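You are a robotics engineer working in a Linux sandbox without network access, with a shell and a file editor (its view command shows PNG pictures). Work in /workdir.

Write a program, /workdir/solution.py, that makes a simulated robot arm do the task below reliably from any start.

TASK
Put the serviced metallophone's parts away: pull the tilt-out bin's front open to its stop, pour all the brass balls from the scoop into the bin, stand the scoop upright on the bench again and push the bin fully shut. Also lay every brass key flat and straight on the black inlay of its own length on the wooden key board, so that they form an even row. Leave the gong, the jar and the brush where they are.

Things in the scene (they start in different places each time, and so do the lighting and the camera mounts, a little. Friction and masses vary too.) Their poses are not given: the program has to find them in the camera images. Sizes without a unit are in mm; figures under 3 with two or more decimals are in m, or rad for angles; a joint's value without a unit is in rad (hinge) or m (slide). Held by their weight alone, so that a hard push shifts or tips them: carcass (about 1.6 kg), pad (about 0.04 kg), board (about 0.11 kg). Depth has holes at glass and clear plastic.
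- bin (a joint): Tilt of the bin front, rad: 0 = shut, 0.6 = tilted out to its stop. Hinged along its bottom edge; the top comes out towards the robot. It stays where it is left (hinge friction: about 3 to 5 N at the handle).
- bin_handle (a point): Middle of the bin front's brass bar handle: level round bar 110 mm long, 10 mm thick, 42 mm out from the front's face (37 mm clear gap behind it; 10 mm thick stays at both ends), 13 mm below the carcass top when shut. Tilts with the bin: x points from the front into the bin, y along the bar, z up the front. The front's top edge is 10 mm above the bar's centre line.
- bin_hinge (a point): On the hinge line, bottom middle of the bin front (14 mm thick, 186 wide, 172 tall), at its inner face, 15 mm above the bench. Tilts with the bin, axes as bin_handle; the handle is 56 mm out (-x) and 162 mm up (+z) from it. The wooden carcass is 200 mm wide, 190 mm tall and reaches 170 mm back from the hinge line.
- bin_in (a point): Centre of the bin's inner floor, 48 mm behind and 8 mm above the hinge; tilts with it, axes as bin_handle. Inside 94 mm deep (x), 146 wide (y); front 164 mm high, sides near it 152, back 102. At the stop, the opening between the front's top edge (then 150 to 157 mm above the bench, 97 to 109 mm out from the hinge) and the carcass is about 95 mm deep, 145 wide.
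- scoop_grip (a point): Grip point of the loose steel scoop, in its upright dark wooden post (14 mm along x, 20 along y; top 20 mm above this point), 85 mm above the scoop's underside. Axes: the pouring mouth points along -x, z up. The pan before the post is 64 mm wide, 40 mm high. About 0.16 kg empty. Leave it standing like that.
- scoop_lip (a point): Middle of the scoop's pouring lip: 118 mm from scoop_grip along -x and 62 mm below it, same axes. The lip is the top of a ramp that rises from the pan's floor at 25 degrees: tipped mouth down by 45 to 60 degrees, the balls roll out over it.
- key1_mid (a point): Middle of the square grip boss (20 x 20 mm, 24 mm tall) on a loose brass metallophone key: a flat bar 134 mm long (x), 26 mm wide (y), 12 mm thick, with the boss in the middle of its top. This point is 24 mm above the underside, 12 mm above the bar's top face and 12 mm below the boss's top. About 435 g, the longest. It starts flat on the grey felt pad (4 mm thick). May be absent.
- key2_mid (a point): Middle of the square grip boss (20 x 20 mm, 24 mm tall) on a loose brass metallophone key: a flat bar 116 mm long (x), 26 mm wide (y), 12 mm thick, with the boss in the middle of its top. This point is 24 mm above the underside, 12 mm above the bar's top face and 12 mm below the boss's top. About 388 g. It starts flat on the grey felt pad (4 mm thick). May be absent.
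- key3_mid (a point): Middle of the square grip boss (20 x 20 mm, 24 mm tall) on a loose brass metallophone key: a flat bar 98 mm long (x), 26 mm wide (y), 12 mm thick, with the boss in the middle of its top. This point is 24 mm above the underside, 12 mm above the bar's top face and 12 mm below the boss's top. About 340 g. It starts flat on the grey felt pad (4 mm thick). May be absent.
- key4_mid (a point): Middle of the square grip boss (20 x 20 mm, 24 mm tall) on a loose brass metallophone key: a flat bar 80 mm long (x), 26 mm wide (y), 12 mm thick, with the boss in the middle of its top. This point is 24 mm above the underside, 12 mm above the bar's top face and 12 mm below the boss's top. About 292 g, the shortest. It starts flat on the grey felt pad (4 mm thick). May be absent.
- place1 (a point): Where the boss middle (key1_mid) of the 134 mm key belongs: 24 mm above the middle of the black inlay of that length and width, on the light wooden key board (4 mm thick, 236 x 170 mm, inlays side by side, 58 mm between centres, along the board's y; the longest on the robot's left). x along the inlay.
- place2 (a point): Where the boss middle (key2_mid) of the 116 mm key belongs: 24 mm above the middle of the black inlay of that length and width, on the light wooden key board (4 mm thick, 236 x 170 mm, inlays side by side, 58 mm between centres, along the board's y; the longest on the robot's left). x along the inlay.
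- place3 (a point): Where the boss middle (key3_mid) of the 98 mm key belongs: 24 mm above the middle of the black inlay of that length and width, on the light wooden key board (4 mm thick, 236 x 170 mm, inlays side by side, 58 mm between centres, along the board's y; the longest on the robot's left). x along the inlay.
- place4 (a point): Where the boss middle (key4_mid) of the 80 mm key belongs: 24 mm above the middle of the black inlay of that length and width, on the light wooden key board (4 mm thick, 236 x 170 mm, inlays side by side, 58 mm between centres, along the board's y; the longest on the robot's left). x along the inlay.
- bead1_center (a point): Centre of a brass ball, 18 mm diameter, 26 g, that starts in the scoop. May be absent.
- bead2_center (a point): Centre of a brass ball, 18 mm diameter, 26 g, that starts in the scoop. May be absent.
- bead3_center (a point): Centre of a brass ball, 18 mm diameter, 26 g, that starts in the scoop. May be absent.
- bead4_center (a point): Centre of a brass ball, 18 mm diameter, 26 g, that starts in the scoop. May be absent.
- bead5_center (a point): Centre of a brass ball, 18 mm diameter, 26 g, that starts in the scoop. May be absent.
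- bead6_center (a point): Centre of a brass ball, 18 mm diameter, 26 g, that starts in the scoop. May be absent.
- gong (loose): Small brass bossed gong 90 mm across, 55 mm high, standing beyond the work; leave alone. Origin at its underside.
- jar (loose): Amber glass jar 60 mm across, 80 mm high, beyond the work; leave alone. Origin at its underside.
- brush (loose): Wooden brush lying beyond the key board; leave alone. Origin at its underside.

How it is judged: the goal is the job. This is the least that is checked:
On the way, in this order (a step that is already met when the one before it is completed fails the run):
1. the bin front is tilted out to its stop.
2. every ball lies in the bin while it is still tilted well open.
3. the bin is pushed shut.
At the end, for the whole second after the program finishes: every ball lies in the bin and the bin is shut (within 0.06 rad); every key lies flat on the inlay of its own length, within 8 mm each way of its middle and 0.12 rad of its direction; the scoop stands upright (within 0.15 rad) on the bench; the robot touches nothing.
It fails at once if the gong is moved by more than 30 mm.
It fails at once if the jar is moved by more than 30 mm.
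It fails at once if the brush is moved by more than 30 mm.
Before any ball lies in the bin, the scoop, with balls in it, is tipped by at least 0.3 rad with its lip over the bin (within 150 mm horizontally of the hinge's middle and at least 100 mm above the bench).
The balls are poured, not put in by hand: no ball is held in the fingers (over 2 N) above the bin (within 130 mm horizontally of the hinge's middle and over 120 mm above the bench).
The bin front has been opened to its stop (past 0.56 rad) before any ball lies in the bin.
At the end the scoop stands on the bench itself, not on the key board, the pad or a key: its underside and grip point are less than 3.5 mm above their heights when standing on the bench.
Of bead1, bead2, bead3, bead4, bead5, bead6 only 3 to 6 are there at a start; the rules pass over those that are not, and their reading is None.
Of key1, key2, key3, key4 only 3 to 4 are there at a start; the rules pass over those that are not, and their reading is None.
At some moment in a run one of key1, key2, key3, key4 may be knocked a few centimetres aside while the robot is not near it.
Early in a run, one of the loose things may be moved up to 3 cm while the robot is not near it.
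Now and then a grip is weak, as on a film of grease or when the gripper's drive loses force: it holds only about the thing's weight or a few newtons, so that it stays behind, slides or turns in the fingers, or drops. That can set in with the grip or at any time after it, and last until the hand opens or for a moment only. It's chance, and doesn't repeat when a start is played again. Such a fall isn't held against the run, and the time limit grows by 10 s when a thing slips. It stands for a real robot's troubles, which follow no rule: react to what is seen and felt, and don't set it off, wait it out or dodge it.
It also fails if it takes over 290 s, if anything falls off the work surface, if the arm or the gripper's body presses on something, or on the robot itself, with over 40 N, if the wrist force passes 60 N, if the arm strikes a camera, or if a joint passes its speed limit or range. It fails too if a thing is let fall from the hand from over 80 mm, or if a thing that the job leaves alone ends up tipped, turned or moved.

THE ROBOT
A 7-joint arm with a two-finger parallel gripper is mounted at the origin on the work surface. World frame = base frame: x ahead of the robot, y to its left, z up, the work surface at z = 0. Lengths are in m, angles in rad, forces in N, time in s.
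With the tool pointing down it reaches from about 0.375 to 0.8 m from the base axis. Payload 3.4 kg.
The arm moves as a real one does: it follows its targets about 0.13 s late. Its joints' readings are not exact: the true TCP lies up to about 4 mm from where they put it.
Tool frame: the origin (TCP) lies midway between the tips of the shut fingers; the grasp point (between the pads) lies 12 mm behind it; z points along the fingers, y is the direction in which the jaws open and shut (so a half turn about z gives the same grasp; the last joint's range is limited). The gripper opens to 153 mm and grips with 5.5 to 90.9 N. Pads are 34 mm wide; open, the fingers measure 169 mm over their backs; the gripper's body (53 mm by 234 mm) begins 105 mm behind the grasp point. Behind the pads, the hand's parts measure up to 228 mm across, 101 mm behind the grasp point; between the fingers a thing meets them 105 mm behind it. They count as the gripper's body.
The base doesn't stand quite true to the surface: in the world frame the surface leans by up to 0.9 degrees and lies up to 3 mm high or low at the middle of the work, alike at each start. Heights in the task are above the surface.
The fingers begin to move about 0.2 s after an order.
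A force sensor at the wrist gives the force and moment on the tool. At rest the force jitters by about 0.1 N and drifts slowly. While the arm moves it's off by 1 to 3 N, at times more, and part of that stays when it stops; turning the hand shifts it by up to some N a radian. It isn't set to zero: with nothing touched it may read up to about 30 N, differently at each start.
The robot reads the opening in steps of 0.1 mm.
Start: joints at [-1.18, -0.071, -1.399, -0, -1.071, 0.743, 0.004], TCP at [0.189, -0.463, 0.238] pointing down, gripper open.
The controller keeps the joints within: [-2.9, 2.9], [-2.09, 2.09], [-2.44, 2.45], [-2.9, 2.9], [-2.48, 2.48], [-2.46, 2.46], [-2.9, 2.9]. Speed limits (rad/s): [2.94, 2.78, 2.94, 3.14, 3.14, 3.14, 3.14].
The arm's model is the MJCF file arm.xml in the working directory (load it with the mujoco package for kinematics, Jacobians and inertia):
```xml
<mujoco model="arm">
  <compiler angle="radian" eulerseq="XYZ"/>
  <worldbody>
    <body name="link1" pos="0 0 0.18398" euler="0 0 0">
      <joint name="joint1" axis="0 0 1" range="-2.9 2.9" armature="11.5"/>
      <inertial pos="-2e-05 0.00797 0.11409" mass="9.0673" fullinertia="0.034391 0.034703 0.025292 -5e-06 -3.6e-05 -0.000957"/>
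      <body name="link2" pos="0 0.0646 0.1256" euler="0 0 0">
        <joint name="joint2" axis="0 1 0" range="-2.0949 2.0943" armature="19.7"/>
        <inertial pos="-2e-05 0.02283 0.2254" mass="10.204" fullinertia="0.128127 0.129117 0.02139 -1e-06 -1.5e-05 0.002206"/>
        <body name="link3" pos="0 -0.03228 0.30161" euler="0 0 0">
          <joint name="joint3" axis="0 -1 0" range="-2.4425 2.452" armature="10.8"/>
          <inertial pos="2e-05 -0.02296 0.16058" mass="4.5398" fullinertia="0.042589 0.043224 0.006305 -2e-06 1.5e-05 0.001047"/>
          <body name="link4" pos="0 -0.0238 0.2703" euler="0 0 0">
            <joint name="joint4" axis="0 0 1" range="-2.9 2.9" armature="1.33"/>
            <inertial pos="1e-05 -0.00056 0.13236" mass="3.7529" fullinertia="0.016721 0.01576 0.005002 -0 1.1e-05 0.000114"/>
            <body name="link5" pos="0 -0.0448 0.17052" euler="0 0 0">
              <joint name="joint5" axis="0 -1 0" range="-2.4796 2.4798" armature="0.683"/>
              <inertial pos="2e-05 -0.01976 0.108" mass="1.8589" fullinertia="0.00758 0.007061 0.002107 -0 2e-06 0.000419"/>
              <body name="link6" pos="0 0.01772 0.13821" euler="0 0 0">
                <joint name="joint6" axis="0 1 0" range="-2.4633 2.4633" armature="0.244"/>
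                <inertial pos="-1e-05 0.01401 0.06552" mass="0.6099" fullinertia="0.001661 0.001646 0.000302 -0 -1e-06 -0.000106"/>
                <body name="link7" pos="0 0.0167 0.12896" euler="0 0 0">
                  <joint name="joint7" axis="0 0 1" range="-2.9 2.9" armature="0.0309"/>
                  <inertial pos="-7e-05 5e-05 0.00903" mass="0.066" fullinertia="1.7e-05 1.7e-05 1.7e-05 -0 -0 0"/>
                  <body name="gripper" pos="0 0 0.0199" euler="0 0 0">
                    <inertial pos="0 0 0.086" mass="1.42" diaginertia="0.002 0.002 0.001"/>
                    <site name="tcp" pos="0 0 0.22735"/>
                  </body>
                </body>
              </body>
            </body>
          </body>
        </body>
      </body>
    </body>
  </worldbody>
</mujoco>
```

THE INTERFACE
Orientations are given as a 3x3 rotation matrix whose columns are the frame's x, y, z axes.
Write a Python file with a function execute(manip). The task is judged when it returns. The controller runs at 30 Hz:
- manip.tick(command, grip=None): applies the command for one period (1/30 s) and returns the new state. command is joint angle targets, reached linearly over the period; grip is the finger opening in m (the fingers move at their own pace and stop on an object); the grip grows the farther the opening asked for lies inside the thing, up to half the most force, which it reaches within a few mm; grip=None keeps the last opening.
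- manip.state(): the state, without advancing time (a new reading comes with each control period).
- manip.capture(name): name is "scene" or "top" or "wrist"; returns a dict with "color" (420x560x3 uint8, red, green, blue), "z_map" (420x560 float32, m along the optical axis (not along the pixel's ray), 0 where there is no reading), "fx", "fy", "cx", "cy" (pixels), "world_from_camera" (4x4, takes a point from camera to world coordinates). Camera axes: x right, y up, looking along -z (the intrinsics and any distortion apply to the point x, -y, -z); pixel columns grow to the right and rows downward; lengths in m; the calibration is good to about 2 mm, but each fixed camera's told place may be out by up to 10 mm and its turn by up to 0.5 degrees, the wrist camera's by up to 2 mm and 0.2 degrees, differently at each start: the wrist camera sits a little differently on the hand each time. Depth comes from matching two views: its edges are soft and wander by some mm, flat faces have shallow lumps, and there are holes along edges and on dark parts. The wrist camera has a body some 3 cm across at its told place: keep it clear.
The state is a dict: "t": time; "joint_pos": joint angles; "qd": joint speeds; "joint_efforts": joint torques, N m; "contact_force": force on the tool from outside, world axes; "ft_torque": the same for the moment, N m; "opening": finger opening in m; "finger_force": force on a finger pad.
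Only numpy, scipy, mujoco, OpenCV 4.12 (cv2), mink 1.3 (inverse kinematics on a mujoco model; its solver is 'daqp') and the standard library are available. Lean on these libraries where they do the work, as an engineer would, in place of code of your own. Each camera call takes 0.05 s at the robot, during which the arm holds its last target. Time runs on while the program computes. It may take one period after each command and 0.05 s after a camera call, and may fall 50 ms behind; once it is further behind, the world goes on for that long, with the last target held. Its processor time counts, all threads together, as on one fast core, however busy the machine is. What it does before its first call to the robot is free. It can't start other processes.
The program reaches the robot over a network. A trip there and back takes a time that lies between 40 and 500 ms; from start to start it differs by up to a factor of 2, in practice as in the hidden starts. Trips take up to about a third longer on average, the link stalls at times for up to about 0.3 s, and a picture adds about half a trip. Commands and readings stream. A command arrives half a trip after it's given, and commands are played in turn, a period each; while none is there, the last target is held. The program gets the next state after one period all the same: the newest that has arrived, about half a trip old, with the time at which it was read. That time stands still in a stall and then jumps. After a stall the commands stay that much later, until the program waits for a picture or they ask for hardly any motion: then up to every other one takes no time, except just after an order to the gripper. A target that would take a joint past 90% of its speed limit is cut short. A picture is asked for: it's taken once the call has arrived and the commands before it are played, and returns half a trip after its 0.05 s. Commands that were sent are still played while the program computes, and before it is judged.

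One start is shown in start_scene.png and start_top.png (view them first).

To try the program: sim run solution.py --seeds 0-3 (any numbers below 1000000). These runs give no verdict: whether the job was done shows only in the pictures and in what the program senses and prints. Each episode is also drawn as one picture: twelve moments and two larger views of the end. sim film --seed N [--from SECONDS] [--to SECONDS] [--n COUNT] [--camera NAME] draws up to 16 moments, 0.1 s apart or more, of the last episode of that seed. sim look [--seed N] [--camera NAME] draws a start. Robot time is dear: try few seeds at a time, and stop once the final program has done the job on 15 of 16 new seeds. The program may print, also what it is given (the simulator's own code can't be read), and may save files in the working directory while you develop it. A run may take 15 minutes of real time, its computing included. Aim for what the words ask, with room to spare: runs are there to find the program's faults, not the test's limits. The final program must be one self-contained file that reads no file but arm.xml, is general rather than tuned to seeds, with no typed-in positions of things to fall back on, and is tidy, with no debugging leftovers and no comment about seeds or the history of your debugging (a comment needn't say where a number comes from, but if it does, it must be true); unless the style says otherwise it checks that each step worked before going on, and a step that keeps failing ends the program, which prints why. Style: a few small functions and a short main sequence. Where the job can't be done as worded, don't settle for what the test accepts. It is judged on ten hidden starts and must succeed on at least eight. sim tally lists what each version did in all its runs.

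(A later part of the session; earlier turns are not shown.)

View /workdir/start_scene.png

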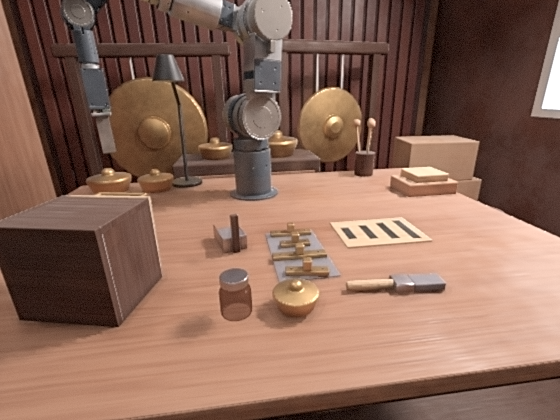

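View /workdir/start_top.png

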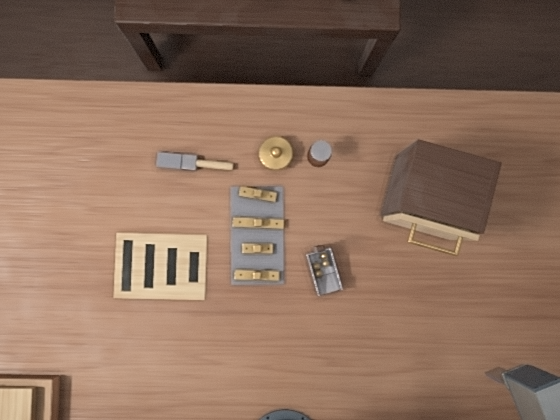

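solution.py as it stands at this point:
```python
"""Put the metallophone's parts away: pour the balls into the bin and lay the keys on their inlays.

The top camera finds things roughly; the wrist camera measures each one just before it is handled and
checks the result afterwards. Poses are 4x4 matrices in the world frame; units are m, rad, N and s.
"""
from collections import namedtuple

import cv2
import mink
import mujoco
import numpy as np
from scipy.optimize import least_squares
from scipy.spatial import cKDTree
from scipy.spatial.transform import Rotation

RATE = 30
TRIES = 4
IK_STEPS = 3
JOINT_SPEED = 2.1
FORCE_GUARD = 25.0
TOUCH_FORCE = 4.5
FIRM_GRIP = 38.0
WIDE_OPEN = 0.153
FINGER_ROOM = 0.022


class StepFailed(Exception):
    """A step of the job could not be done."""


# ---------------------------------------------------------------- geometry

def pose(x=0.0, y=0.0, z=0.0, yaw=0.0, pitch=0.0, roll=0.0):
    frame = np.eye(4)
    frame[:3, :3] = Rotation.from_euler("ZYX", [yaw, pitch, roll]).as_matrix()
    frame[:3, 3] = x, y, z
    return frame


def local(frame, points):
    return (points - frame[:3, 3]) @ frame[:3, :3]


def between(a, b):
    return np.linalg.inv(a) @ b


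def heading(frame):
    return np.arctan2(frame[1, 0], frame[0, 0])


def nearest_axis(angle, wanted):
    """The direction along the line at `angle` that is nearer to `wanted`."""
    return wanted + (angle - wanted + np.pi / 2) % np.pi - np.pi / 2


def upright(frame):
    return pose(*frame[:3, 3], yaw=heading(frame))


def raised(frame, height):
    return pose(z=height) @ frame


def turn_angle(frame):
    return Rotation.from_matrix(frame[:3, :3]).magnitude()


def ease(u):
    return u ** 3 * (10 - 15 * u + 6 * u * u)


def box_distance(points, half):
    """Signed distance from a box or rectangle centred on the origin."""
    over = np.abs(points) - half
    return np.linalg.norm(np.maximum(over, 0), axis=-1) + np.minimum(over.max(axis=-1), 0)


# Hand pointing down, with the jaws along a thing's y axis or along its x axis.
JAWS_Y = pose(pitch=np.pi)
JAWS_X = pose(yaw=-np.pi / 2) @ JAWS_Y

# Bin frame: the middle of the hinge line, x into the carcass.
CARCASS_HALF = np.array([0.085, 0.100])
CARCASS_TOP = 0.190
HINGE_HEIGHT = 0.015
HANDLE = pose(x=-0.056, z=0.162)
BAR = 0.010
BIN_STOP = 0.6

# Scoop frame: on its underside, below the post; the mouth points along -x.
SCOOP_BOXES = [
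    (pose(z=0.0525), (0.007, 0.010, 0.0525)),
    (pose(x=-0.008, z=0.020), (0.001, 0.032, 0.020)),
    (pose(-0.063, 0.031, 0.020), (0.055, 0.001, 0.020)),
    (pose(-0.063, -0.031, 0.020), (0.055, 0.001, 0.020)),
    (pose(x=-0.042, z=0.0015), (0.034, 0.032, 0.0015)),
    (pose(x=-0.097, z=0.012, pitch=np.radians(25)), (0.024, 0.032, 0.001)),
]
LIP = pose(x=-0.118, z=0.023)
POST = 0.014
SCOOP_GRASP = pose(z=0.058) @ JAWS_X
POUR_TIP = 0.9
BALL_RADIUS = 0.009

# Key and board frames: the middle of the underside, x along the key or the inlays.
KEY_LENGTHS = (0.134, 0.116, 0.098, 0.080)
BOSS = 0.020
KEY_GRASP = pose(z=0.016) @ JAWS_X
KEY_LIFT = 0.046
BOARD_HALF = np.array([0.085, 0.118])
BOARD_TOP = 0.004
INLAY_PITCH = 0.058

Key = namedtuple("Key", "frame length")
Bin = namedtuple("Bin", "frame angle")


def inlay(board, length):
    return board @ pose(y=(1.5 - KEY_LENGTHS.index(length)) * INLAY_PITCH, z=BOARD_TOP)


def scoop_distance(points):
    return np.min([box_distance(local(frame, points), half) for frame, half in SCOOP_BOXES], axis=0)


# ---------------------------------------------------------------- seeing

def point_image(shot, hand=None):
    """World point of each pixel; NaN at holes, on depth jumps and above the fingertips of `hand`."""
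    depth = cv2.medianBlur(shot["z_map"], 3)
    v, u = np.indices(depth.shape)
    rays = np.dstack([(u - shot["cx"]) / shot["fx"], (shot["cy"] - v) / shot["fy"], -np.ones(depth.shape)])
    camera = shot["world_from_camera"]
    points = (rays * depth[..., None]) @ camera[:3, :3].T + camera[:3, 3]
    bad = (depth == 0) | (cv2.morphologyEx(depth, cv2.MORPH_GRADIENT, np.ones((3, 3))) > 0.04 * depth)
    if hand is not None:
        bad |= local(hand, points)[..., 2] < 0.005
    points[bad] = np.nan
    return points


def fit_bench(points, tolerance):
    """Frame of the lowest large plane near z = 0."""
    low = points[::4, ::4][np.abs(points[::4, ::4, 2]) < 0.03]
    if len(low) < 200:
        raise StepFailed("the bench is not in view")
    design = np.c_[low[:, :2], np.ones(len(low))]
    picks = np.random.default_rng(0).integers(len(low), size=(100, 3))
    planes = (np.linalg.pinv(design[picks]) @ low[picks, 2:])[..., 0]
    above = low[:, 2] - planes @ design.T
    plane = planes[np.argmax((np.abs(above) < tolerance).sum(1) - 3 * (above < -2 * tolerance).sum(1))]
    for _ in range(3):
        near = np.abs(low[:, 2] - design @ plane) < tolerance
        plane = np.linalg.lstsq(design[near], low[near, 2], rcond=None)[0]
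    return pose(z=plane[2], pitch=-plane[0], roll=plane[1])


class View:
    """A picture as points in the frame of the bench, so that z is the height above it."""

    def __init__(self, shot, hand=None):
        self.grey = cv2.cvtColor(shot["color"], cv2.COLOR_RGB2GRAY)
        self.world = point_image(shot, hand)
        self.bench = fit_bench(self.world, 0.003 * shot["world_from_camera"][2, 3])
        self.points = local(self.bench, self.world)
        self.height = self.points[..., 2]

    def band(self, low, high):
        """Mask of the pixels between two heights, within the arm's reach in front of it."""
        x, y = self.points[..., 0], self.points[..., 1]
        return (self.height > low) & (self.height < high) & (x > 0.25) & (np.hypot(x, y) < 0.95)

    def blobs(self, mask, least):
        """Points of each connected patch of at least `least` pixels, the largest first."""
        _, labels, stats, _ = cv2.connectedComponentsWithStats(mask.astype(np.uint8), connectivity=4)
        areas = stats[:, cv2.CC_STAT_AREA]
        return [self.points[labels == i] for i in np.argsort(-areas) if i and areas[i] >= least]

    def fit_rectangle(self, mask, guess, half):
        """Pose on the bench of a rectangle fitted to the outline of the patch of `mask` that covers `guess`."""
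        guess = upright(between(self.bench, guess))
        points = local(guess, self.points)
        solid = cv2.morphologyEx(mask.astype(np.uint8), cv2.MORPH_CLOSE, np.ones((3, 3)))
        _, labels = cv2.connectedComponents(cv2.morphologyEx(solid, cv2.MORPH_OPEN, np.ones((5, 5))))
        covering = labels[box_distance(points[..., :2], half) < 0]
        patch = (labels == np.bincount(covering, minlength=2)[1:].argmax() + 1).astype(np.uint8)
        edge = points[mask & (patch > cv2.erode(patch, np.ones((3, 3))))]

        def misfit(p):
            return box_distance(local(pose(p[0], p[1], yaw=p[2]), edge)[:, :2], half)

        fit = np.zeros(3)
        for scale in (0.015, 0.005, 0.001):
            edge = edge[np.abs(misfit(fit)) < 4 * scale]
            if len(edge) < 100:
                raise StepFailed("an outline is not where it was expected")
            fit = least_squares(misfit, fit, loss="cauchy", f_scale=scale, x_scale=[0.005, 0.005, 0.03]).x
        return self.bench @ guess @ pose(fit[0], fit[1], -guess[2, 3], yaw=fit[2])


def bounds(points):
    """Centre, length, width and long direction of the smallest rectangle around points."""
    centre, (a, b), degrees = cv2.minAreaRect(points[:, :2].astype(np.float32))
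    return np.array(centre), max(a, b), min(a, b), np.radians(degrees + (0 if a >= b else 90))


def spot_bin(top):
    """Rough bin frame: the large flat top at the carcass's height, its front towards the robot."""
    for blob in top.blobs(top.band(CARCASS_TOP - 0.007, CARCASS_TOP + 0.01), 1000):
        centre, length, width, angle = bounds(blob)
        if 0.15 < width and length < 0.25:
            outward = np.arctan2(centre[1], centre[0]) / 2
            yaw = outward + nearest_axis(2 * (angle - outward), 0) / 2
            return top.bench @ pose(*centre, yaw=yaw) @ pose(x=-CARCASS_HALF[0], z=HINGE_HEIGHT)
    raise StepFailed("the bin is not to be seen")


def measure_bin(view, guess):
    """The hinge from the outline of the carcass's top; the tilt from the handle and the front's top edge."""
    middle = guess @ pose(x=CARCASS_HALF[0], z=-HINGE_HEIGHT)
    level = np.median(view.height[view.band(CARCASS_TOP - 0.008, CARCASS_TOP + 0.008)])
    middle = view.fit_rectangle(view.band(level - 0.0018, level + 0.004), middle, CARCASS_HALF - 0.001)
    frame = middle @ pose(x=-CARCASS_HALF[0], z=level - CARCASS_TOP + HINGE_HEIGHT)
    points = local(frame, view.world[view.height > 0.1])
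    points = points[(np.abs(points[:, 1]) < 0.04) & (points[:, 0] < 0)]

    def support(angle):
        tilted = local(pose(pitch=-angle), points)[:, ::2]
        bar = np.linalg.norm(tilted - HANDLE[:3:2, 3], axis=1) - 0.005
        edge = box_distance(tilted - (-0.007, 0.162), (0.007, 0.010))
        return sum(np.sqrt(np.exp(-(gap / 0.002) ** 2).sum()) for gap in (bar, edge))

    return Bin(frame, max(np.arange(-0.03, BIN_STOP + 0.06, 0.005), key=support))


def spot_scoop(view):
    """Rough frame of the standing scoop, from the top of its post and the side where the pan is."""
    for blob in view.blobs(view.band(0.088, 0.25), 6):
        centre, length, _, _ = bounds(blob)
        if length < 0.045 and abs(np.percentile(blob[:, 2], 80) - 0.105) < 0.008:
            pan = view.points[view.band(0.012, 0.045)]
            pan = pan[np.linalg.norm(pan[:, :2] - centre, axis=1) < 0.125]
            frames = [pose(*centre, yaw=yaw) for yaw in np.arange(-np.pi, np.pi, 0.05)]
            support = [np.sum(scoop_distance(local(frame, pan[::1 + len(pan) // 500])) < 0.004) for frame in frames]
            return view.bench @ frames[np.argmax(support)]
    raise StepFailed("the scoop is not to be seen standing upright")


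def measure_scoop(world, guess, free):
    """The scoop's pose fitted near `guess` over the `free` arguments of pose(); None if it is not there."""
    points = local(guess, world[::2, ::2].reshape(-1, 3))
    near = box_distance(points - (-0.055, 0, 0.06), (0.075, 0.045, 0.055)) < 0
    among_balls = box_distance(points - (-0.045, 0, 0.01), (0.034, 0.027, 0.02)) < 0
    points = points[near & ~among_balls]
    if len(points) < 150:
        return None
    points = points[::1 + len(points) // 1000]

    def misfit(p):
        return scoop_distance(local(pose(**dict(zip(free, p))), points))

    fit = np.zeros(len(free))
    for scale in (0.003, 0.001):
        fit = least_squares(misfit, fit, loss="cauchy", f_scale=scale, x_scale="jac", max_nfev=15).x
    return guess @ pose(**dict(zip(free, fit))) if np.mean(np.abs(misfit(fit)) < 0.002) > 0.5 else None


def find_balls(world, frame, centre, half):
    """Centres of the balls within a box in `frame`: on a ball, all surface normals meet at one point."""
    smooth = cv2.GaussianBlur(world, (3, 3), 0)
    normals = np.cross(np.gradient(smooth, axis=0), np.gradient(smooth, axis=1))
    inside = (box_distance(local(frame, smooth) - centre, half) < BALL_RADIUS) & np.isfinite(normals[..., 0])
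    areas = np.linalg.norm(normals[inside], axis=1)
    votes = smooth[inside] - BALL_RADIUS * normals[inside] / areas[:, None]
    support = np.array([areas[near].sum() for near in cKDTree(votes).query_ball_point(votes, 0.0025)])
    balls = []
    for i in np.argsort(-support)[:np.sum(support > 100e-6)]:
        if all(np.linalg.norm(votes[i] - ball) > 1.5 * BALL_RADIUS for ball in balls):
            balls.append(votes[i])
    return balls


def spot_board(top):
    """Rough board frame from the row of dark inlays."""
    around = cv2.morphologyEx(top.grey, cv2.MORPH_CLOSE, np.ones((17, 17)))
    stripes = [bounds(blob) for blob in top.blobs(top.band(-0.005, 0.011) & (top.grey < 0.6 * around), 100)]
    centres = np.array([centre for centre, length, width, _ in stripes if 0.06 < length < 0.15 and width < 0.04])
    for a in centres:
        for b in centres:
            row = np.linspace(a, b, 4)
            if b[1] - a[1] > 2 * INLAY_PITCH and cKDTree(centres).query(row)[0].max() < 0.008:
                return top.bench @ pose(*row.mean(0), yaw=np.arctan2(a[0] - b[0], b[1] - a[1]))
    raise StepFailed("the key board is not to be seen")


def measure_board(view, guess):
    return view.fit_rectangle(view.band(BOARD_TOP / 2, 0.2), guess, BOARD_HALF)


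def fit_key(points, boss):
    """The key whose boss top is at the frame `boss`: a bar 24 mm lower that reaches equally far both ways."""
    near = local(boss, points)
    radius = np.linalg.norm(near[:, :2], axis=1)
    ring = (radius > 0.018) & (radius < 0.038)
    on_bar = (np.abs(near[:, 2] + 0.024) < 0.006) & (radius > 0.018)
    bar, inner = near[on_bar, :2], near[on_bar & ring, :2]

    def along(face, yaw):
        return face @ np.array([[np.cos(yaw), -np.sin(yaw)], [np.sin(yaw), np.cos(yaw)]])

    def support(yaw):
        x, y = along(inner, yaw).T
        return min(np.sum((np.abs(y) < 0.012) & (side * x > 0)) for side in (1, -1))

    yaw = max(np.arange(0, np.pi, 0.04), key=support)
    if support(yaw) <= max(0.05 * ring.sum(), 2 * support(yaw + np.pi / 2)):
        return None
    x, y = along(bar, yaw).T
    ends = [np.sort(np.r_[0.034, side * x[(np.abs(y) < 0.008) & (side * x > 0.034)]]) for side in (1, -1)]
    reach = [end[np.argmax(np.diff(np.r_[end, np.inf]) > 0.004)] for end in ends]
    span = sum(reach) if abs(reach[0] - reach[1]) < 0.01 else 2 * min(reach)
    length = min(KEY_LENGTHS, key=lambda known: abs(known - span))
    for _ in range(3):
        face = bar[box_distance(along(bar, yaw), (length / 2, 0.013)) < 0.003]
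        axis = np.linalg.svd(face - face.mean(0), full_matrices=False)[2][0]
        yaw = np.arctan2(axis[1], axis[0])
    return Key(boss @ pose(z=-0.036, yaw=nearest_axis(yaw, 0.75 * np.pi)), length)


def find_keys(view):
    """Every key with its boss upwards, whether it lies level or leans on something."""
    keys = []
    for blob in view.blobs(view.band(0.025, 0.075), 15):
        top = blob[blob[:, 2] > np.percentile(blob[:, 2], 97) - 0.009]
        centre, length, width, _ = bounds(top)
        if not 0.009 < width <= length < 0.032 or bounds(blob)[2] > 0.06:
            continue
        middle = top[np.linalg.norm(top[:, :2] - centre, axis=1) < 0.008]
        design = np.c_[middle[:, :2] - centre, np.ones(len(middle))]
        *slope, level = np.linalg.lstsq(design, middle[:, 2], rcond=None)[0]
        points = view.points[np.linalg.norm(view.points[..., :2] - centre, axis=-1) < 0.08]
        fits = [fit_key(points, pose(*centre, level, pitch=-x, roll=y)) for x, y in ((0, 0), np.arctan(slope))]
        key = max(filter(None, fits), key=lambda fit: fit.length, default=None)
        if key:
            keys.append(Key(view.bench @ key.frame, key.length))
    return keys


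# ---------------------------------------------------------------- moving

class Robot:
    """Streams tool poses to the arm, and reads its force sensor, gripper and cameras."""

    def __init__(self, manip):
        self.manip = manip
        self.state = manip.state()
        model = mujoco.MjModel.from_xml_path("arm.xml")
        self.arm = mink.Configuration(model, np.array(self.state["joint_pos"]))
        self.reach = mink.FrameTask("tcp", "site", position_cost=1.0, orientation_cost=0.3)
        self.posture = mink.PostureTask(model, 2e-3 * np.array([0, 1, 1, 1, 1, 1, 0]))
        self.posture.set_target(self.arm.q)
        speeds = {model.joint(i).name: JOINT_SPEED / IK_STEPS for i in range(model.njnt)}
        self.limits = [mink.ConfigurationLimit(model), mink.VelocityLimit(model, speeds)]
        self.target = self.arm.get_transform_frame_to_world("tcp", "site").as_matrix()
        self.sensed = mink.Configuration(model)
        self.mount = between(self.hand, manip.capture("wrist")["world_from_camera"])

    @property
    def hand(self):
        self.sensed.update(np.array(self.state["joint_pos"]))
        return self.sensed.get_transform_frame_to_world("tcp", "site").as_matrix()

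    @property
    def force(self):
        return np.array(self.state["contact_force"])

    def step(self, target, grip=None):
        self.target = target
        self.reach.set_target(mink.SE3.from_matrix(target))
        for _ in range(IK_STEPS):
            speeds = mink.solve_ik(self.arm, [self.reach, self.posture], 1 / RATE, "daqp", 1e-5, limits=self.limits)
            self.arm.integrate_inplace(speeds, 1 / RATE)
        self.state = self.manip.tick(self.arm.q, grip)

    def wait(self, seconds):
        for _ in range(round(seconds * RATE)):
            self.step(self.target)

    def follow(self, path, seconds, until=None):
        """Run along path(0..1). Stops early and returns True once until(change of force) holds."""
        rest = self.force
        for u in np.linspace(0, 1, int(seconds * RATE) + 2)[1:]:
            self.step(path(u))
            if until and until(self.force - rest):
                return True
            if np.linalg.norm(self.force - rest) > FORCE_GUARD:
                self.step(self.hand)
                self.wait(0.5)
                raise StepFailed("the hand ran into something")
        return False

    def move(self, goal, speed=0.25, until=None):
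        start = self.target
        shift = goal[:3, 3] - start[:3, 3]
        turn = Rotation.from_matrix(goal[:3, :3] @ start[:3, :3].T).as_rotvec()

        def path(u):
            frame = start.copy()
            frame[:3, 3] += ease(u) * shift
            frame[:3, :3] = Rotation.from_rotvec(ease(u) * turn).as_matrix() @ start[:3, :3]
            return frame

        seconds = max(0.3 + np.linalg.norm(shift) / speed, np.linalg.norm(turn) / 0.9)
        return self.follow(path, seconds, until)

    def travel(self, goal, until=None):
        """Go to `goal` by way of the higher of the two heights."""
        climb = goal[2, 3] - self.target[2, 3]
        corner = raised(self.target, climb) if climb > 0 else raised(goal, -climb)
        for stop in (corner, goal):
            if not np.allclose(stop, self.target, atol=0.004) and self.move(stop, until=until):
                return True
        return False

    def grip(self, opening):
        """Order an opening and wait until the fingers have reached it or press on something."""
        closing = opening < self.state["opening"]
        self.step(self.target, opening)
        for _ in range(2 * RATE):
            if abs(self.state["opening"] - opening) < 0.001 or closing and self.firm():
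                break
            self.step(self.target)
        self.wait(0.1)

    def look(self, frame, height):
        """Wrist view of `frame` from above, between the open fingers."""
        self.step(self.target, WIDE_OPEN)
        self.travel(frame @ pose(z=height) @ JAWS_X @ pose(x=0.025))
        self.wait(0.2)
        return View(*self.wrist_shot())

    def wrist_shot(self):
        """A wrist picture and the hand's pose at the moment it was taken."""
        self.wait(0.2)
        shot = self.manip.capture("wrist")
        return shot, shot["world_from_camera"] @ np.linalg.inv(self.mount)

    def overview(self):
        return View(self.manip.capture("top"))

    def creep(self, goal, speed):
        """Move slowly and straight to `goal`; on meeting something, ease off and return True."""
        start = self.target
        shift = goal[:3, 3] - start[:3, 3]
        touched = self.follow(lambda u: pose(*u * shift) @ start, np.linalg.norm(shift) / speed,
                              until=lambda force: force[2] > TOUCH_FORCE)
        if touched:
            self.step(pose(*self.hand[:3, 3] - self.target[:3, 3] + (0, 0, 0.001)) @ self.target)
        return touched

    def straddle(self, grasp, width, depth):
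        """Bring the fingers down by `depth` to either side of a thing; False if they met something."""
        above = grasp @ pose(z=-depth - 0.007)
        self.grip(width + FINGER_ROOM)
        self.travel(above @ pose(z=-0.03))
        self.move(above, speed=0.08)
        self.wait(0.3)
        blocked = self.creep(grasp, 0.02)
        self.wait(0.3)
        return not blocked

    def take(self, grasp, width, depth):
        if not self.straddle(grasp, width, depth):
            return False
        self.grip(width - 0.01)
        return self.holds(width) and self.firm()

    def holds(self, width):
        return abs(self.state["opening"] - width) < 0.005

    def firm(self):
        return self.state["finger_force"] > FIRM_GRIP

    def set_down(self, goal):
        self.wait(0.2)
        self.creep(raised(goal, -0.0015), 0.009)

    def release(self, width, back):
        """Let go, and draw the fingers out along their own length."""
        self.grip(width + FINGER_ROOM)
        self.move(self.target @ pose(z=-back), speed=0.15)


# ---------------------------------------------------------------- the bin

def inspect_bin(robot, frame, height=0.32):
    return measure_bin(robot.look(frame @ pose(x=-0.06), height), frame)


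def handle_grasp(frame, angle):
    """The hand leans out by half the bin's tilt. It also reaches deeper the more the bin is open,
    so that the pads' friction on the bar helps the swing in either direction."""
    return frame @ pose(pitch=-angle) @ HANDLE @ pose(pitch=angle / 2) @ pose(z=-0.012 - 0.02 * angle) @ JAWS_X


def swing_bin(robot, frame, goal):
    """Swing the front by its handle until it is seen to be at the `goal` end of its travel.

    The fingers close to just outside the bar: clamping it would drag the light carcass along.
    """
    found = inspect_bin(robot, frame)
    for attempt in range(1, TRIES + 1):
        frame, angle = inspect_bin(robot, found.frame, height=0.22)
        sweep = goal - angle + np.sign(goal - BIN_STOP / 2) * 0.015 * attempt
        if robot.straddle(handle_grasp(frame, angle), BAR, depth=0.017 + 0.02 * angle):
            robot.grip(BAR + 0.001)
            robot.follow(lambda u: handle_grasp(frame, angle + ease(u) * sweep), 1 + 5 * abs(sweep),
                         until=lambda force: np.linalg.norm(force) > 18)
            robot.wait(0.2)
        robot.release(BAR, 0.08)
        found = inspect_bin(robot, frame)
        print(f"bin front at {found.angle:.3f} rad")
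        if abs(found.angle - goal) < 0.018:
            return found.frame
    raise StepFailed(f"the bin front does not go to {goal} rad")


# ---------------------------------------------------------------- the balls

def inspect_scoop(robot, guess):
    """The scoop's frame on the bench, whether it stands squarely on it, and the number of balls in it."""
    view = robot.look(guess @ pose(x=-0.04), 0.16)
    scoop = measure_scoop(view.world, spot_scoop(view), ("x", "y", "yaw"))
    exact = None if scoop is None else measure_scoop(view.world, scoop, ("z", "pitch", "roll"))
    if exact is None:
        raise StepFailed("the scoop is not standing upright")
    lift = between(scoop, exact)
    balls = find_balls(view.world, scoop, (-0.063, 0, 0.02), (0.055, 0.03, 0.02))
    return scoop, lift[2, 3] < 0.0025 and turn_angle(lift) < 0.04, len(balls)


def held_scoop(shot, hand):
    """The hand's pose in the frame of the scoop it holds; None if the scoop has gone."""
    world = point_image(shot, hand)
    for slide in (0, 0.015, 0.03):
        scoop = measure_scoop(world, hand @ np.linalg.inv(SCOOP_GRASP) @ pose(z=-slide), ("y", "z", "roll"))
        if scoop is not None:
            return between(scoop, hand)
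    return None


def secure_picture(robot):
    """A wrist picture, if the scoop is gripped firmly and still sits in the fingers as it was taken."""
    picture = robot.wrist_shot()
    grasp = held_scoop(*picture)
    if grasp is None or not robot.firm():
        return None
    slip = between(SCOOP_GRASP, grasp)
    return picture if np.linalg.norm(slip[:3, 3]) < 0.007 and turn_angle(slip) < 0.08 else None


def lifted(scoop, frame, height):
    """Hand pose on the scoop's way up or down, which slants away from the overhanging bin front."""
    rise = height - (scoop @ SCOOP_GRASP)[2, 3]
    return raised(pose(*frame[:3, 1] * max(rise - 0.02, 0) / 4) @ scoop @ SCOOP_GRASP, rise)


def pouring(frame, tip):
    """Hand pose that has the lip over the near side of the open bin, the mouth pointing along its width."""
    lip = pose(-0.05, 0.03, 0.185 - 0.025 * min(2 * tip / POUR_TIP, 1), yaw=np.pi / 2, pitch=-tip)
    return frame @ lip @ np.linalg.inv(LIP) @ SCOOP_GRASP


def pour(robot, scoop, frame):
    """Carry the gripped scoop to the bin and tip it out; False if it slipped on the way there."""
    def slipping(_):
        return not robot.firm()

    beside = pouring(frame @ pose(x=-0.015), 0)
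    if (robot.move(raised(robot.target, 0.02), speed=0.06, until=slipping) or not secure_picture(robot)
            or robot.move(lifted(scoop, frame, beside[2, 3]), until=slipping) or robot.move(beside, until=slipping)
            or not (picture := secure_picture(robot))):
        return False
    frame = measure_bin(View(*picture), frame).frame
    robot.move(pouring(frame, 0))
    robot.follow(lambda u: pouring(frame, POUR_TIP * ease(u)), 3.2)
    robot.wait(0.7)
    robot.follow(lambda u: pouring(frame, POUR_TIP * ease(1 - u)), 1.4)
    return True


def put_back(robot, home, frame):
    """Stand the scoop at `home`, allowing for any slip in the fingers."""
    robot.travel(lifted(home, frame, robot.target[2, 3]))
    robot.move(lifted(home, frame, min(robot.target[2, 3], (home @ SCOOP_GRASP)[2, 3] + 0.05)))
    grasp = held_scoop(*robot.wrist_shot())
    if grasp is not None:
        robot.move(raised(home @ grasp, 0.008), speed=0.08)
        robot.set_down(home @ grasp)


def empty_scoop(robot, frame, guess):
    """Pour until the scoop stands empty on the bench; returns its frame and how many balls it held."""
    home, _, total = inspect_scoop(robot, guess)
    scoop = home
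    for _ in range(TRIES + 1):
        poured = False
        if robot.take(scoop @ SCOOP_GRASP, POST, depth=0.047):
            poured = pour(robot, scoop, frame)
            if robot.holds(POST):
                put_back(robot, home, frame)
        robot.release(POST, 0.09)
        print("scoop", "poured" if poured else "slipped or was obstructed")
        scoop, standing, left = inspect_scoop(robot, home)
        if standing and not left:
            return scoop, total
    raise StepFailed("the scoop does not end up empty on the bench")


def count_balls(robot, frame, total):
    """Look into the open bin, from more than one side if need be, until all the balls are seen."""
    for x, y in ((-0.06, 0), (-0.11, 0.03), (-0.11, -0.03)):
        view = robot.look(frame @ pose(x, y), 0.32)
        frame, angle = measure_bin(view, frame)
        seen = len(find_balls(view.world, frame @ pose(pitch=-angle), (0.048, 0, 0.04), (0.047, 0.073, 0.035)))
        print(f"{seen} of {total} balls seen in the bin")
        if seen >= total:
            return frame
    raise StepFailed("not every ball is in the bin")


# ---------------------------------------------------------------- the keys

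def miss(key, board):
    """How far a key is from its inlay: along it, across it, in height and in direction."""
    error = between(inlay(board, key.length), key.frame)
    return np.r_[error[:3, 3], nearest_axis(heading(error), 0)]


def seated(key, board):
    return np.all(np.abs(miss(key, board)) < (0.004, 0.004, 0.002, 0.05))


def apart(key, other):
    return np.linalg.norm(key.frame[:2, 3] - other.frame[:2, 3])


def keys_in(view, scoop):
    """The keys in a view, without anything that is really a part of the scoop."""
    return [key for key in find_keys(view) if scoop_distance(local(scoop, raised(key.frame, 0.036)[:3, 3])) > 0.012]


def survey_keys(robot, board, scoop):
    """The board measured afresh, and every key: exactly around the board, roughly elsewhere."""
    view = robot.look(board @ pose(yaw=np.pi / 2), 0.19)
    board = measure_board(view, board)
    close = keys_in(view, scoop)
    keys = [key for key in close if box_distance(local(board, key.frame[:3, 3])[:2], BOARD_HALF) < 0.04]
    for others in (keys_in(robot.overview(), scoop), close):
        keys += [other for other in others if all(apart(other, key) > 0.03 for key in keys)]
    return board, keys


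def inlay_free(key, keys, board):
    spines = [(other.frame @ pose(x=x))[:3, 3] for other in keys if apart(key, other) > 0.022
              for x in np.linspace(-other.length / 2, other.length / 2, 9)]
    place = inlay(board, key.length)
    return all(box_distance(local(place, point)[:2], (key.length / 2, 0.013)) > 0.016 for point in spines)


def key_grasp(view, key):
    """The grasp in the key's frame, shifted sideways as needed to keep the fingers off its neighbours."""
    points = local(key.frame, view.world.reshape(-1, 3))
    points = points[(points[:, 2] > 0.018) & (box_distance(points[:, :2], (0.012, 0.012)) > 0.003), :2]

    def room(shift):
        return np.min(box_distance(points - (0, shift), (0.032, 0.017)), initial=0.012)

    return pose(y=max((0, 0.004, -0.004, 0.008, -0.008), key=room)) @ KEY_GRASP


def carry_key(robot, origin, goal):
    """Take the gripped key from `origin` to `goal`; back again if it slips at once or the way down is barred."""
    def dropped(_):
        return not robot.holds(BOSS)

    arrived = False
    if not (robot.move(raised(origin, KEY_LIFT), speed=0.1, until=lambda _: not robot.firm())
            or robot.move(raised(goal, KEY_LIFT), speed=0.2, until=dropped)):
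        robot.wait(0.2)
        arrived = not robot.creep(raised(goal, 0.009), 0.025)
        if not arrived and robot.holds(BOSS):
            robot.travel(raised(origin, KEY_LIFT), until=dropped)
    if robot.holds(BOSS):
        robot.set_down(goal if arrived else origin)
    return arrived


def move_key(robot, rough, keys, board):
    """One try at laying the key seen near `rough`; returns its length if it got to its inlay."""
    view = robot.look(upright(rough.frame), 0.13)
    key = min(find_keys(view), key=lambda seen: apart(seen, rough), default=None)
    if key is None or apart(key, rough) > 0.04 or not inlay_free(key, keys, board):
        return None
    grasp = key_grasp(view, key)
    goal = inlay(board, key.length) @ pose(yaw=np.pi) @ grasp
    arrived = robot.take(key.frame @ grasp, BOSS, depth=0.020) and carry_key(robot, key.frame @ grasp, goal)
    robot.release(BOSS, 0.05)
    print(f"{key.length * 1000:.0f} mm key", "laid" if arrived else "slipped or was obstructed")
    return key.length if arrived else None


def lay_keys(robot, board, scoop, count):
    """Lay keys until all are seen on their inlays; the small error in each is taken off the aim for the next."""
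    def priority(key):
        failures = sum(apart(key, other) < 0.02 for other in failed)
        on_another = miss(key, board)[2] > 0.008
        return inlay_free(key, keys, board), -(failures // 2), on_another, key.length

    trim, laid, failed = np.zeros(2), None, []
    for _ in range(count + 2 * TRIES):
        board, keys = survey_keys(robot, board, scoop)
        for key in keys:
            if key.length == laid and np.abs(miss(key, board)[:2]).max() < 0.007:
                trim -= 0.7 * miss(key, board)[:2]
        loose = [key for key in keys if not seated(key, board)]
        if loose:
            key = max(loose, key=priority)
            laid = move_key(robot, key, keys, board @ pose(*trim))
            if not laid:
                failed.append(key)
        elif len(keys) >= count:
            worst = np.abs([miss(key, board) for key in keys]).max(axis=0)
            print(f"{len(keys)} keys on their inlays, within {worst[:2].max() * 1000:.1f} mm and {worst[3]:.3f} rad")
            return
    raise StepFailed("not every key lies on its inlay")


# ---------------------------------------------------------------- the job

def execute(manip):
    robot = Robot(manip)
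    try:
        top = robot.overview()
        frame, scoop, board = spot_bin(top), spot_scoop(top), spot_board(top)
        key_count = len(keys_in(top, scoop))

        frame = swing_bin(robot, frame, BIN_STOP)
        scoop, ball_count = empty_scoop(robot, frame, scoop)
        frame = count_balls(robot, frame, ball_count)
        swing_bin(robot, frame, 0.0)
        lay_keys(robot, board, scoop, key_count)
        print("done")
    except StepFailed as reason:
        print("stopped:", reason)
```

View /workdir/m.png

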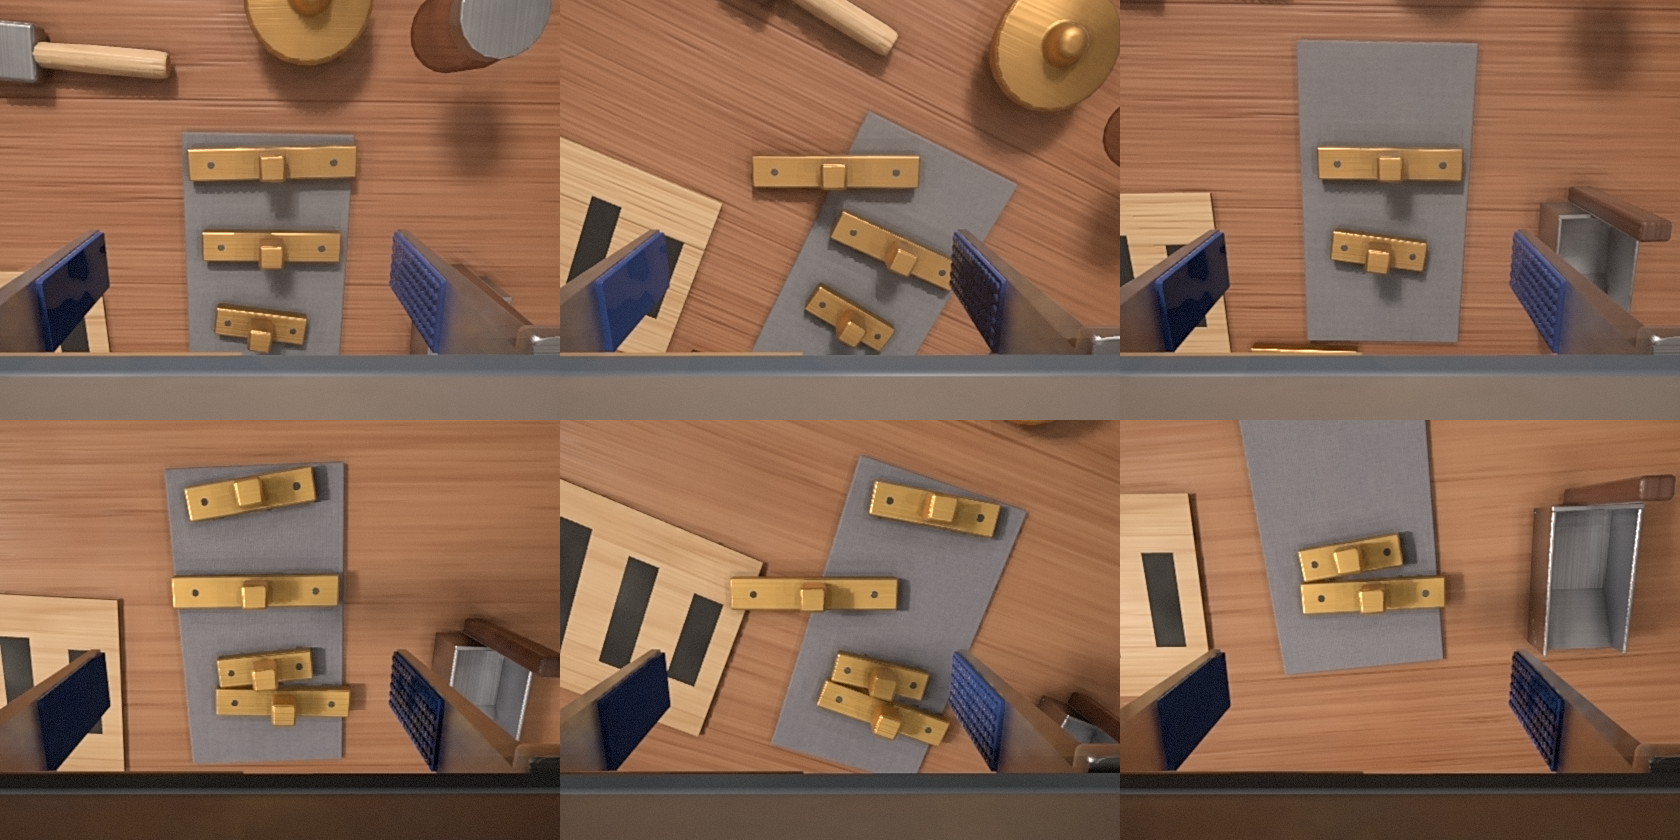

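```bash
cd /workdir; cat > e10.py <<'E'
exec(open('ed.py').read())
cut("def find_keys","        middle = top[",'''def boss_tops(view):
    """Points of each small raised square; two bosses that touch show as one patch, which is cut in half."""
    for blob in view.blobs(view.band(0.025, 0.075), 15):
        if bounds(blob)[2] > 0.06:
            continue
        top = blob[blob[:, 2] > np.percentile(blob[:, 2], 97) - 0.009]
        centre, length, _, angle = bounds(top)
        ahead = local(pose(*centre, yaw=angle), top)[:, 0] > 0
        for part in [top] if length < 0.032 else [top[ahead], top[~ahead]]:
            _, length, width, _ = bounds(part)
            if width > 0.009 and length < 0.034:
                yield part


def find_keys(view):
    """Every key with its boss upwards, whether it lies level or leans on something."""
    keys = []
    for top in boss_tops(view):
        centre = bounds(top)[0]
''')
rep('''    if robot.holds(BOSS):
        robot.set_down(goal if arrived else origin)
    return arrived
''','''    if not robot.holds(BOSS):
        return False
    robot.set_down(goal if arrived else origin)
    return arrived
''')
rep('''        loose = [key for key in keys if not seated(key, board)]
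''','''        laid = None
        loose = [key for key in keys if not seated(key, board)]
''')
rep('''            outward = np.arctan2(centre[1], centre[0]) / 2
            yaw = outward + nearest_axis(2 * (angle - outward), 0) / 2
''','''            yaw = max(angle + np.pi / 2 * np.arange(4), key=np.cos)
''')
rep('''# Hand pointing down, with the jaws along a thing's y axis or along its x axis.
JAWS_Y = pose(pitch=np.pi)
JAWS_X = pose(yaw=-np.pi / 2) @ JAWS_Y
''','''# Hand pointing down, with the jaws along a thing's x axis.
JAWS_X = pose(yaw=-np.pi / 2, pitch=np.pi)
''')
rep("# Scoop frame: on its underside, below the post; the mouth points along -x.\n","""# Scoop frame: on its underside, below the post; the mouth points along -x. Its shape as boxes (frame, half
# sizes): post, back, two sides, floor, ramp. The jaws close along x, so the pads' faces carry the pan's moment.
""")
rep('''    def straddle(self''','''    def straddle(self''')
rep('''    def take(self, grasp, width, depth):
''','''    def take(self, grasp, width, depth):
        """Grip a thing; whether it is held firmly."""
''')
rep('''def inlay_free(key, keys, board):
''','''def inlay_free(key, keys, board):
    """Whether all the other keys are clear of this key's inlay."""
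''')
save()
E
python e10.py
cat > probe2.py <<'E'
import pickle
def execute(manip):
    c=manip.capture('top');pickle.dump({'top':c},open('data/s_%05d.pkl'%int(abs(c['world_from_camera'][0,3])*1e5),'wb'))
E
time sim run probe2.py --seeds 100-129 | tail -1
cat > t10.py <<'E'
exec(open('t3.py').read().split("log,shots")[0])
for fn in sorted(glob.glob('data/s_*')):
    top=View(pickle.load(open(fn,'rb'))['top'])
    try:
        B,S,b=spot_bin(top),spot_scoop(top),spot_board(top);K=keys_in(top,S)
        post=[(len(x),round(np.percentile(x[:,2],80)*1e3)) for x in top.blobs(top.band(.088,.25),2) if np.linalg.norm(x[:,:2].mean(0)-S[:2,3])<.02]
        ar=cv2.morphologyEx(top.grey,cv2.MORPH_CLOSE,np.ones((17,17)));r=[np.median((top.grey/ar)[box_distance(local(inlay(b,L),top.world)[...,:2],(L/2-.005,.008))<0]) for L in KEY_LENGTHS]
        print(fn[-9:-4],*[np.r_[T[:2,3],heading(T)].round(2) for T in(B,S,b)],post,round(max(r),2),[k.length for k in K])
    except StepFailed as e: print(fn,e)
for fn in sorted(glob.glob('data/r_*')):
    log,shots=pickle.load(open(fn,'rb'));T=[View(s) for s in shots if s['name']=='top'];S=spot_scoop(T[0]);print(fn,[len(keys_in(t,S)) for t in T])
E
python t10.py
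```

```text
30 run
48254 [ 0.56 -0.33 -0.06] [ 0.52 -0.1  -0.14] [ 0.5   0.33 -0.04] [(41, 104)] 0.46 [0.08, 0.116, 0.134]
48586 [ 0.54 -0.28 -0.3 ] [ 0.56 -0.09 -0.09] [ 0.52  0.35 -0.11] [(30, 102)] 0.38 [0.08, 0.134, 0.116, 0.098]
48658 [ 0.57 -0.35 -0.08] [ 0.53 -0.12 -0.14] [ 0.47  0.32 -0.11] [(22, 105)] 0.34 [0.116, 0.08, 0.116]
48782 [ 0.57 -0.35 -0.25] [ 0.55 -0.08  0.26] [ 0.48  0.33 -0.05] [(13, 106)] 0.33 [0.08, 0.116, 0.134]
49097 [ 0.58 -0.36 -0.16] [ 0.53 -0.12 -0.09] [0.54 0.32 0.11] [(24, 104)] 0.29 [0.08, 0.134, 0.098, 0.116]
49224 [ 0.58 -0.29 -0.15] [ 0.55 -0.07  0.11] [0.53 0.35 0.03] [(37, 103)] 0.31 [0.098, 0.134, 0.08]
49246 [ 0.56 -0.35 -0.12] [ 0.58 -0.12 -0.14] [ 0.49  0.32 -0.08] [(30, 102)] 0.43 [0.134, 0.116, 0.098, 0.08]
49471 [ 0.56 -0.32 -0.23] [ 0.58 -0.09 -0.04] [ 0.51  0.34 -0.  ] [(27, 104)] 0.37 [0.08, 0.098, 0.134]
49480 [ 0.56 -0.33 -0.15] [ 0.58 -0.13 -0.19] [ 0.45  0.34 -0.02] [(25, 103)] 0.35 [0.08, 0.116, 0.098, 0.134]
49569 [ 0.56 -0.32 -0.21] [ 0.57 -0.06  0.31] [ 0.51  0.35 -0.04] [(20, 102)] 0.43 [0.134, 0.08, 0.098, 0.116]
49736 [ 0.58 -0.34 -0.12] [ 0.6  -0.07  0.31] [ 0.51  0.34 -0.03] [(27, 100)] 0.33 [0.08, 0.116, 0.098, 0.134]
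49759 [ 0.55 -0.35 -0.13] [ 0.61 -0.11 -0.24] [ 0.48  0.35 -0.04] [(29, 102)] 0.39 [0.134, 0.08, 0.098, 0.116]
49929 [ 0.58 -0.3  -0.24] [ 0.52 -0.1   0.01] [0.48 0.34 0.08] [(27, 101)] 0.39 [0.134, 0.08, 0.116]
49952 [ 0.56 -0.32 -0.21] [ 0.53 -0.13  0.06] [ 0.47  0.32 -0.06] [(32, 102)] 0.29 [0.116, 0.098, 0.08, 0.134]
50143 [ 0.57 -0.34 -0.22] [ 0.6  -0.07  0.21] [0.53 0.34 0.07] [(26, 103)] 0.35 [0.116, 0.134, 0.08]
50194 [ 0.54 -0.35 -0.03] [ 0.57 -0.09 -0.14] [0.47 0.34 0.07] [(37, 102)] 0.35 [0.134, 0.098, 0.08]
50331 [ 0.53 -0.32 -0.  ] [ 0.53 -0.09  0.01] [0.52 0.33 0.04] [(31, 104)] 0.31 [0.08, 0.098, 0.134, 0.116]
50389 [ 0.55 -0.34 -0.03] [ 0.53 -0.08  0.16] [ 0.51  0.35 -0.01] [(32, 102)] 0.33 [0.134, 0.098, 0.098, 0.116]
50585 [ 0.58 -0.37 -0.1 ] [ 0.57 -0.1   0.31] [ 0.47  0.33 -0.05] [(28, 102)] 0.36 [0.08, 0.116, 0.098, 0.134]
51102 [ 0.57 -0.34 -0.2 ] [ 0.54 -0.1  -0.14] [ 0.46  0.35 -0.08] [(27, 104)] 0.41 [0.098, 0.134, 0.08]
51177 [ 0.58 -0.33 -0.29] [ 0.56 -0.1   0.16] [0.51 0.31 0.04] [(32, 101)] 0.43 [0.08, 0.116, 0.134]
51442 [ 0.58 -0.33 -0.2 ] [ 0.52 -0.11 -0.04] [ 0.49  0.33 -0.06] [(31, 105)] 0.34 [0.116, 0.098, 0.134, 0.08]
51696 [ 0.57 -0.3  -0.27] [ 0.58 -0.08  0.11] [0.51 0.34 0.05] [(29, 103)] 0.38 [0.116, 0.098, 0.134, 0.08]
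51796 [ 0.56 -0.37 -0.08] [ 0.56 -0.1   0.26] [ 0.51  0.32 -0.01] [(23, 103)] 0.3 [0.098, 0.134, 0.116, 0.08]
52054 [ 0.55 -0.36 -0.02] [ 0.58 -0.07  0.31] [0.48 0.33 0.  ] [(28, 103)] 0.33 [0.08, 0.134, 0.098]
52167 [ 0.58 -0.3  -0.26] [ 0.52 -0.09  0.06] [ 0.48  0.35 -0.11] [(29, 104)] 0.33 [0.134, 0.116, 0.08]
52351 [ 0.54 -0.31 -0.02] [ 0.56 -0.11 -0.09] [0.52 0.35 0.05] [(27, 103)] 0.41 [0.098, 0.116, 0.08]
52407 [ 0.54 -0.37 -0.11] [ 0.53 -0.11 -0.14] [ 0.48  0.33 -0.11] [(27, 103)] 0.36 [0.134, 0.116, 0.08, 0.098]
52424 [ 0.56 -0.33 -0.17] [ 0.57 -0.09  0.01] [0.52 0.33 0.1 ] [(31, 104)] 0.36 [0.134, 0.08, 0.116, 0.098]
52916 [ 0.59 -0.32 -0.09] [ 0.62 -0.11  0.01] [0.56 0.34 0.08] [(21, 104)] 0.37 [0.116, 0.134, 0.098]
data/r_47823.pkl [3, 3, 3, 2, 1, 0]
data/r_48243.pkl [4, 4, 4, 3, 2, 1, 1]
data/r_48431.pkl [4, 4, 3, 2, 2, 1, 0]
data/r_48928.pkl [3, 3, 2, 1, 0]
data/r_49248.pkl [3, 3, 2, 1, 0]
data/r_49412.pkl [3, 3, 2, 1, 1]
data/r_49447.pkl [4]
data/r_49736.pkl [4]
data/r_50199.pkl [4, 4, 3, 2, 1, 1]
data/r_50627.pkl [3, 3, 2, 2, 1, 0]
data/r_50993.pkl [3]
data/r_51508.pkl [3, 3, 3, 2, 1, 0]
data/r_51873.pkl [4, 4, 3, 2, 1, 1]
data/r_51986.pkl [3]
data/r_52007.pkl [3, 3, 2, 1, 0]
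data/r_52023.pkl [3, 3, 3, 2, 2, 0]
data/r_52161.pkl [4, 4, 4, 3, 2, 1, 0]

real	0m27.604s
user	0m0.040s
sys	0m0.019s
```

```bash
cd /workdir; sed -i 's/- 0.105) < 0.008:/- 0.105) < 0.011:/' solution.py; cat > ik2.py <<'E'
from solution import *
np.set_printoptions(precision=3,suppress=True)
class M:
    def __init__(s): s.q=np.array([-1.18,-0.071,-1.399,0,-1.071,0.743,0.004]);s.v=0
    def state(s): return dict(joint_pos=s.q,contact_force=np.zeros(3),t=0)
    def capture(s,n): return {'world_from_camera':np.eye(4)}
    def tick(s,q,g=None): s.v=max(s.v,abs(q-s.q).max()*30); s.q=q.copy(); return s.state()
for H in [(.595,-.35,0),(.62,-.36,0),(.6,-.38,0),(.62,-.37,.05),(.52,-.28,-.32)]:
    m=M();r=Robot(m);F=pose(H[0],H[1],.018,H[2]);r.move(pouring(F,0));m.v=0
    r.follow(lambda u:pouring(F,POUR_TIP*ease(u)),3.2);r.wait(.2);e=between(r.target,r.hand);q=m.q
    r.follow(lambda u:pouring(F,POUR_TIP*ease(1-u)),1.4);print(H,q,e[:3,3],round(turn_angle(e),3),round(m.v,2),m.q)
    r.move(handle_grasp(F,.6));print('    ',m.q)
E
python ik2.py
```

```text
(0.595, -0.35, 0) [-0.883  0.876 -0.529  0.769 -0.662  1.684 -0.503] [0. 0. 0.] 0.0 1.2 [-0.352  0.162 -1.182 -0.    -0.957  0.841 -0.352]
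     [-0.827 -0.061 -1.72   0.229 -0.9    0.383  0.701]
(0.62, -0.36, 0) [-0.857  0.979 -0.405  0.797 -0.54   1.803 -0.457] [0. 0. 0.] 0.0 1.3 [-0.353  0.241 -1.102 -0.    -0.917  0.882 -0.353]
     [-0.803  0.013 -1.651  0.224 -0.871  0.402  0.724]
(0.6, -0.38, 0) [-0.891  0.982 -0.399  0.782 -0.537  1.83  -0.487] [0. 0. 0.] 0.0 1.36 [-0.396  0.208 -1.136 -0.    -0.934  0.864 -0.396]
     [-0.859  0.015 -1.649  0.235 -0.876  0.41   0.667]
(0.62, -0.37, 0.05) [-0.845  1.062 -0.301  0.793 -0.434  1.95  -0.473] [0. 0. 0.] 0.0 1.48 [-0.377  0.234 -1.109 -0.    -0.92   0.878 -0.427]
     [-0.834  0.062 -1.603  0.24  -0.862  0.428  0.642]
(0.52, -0.28, -0.32) [-1.003  0.344 -1.18   0.794 -1.051  1.071 -0.43 ] [ 0. -0.  0.] 0.0 1.1 [-0.231  0.025 -1.313 -0.    -1.024  0.779  0.089]
     [-0.64  -0.533 -2.085  0.097 -1.08   0.225  1.239]
```

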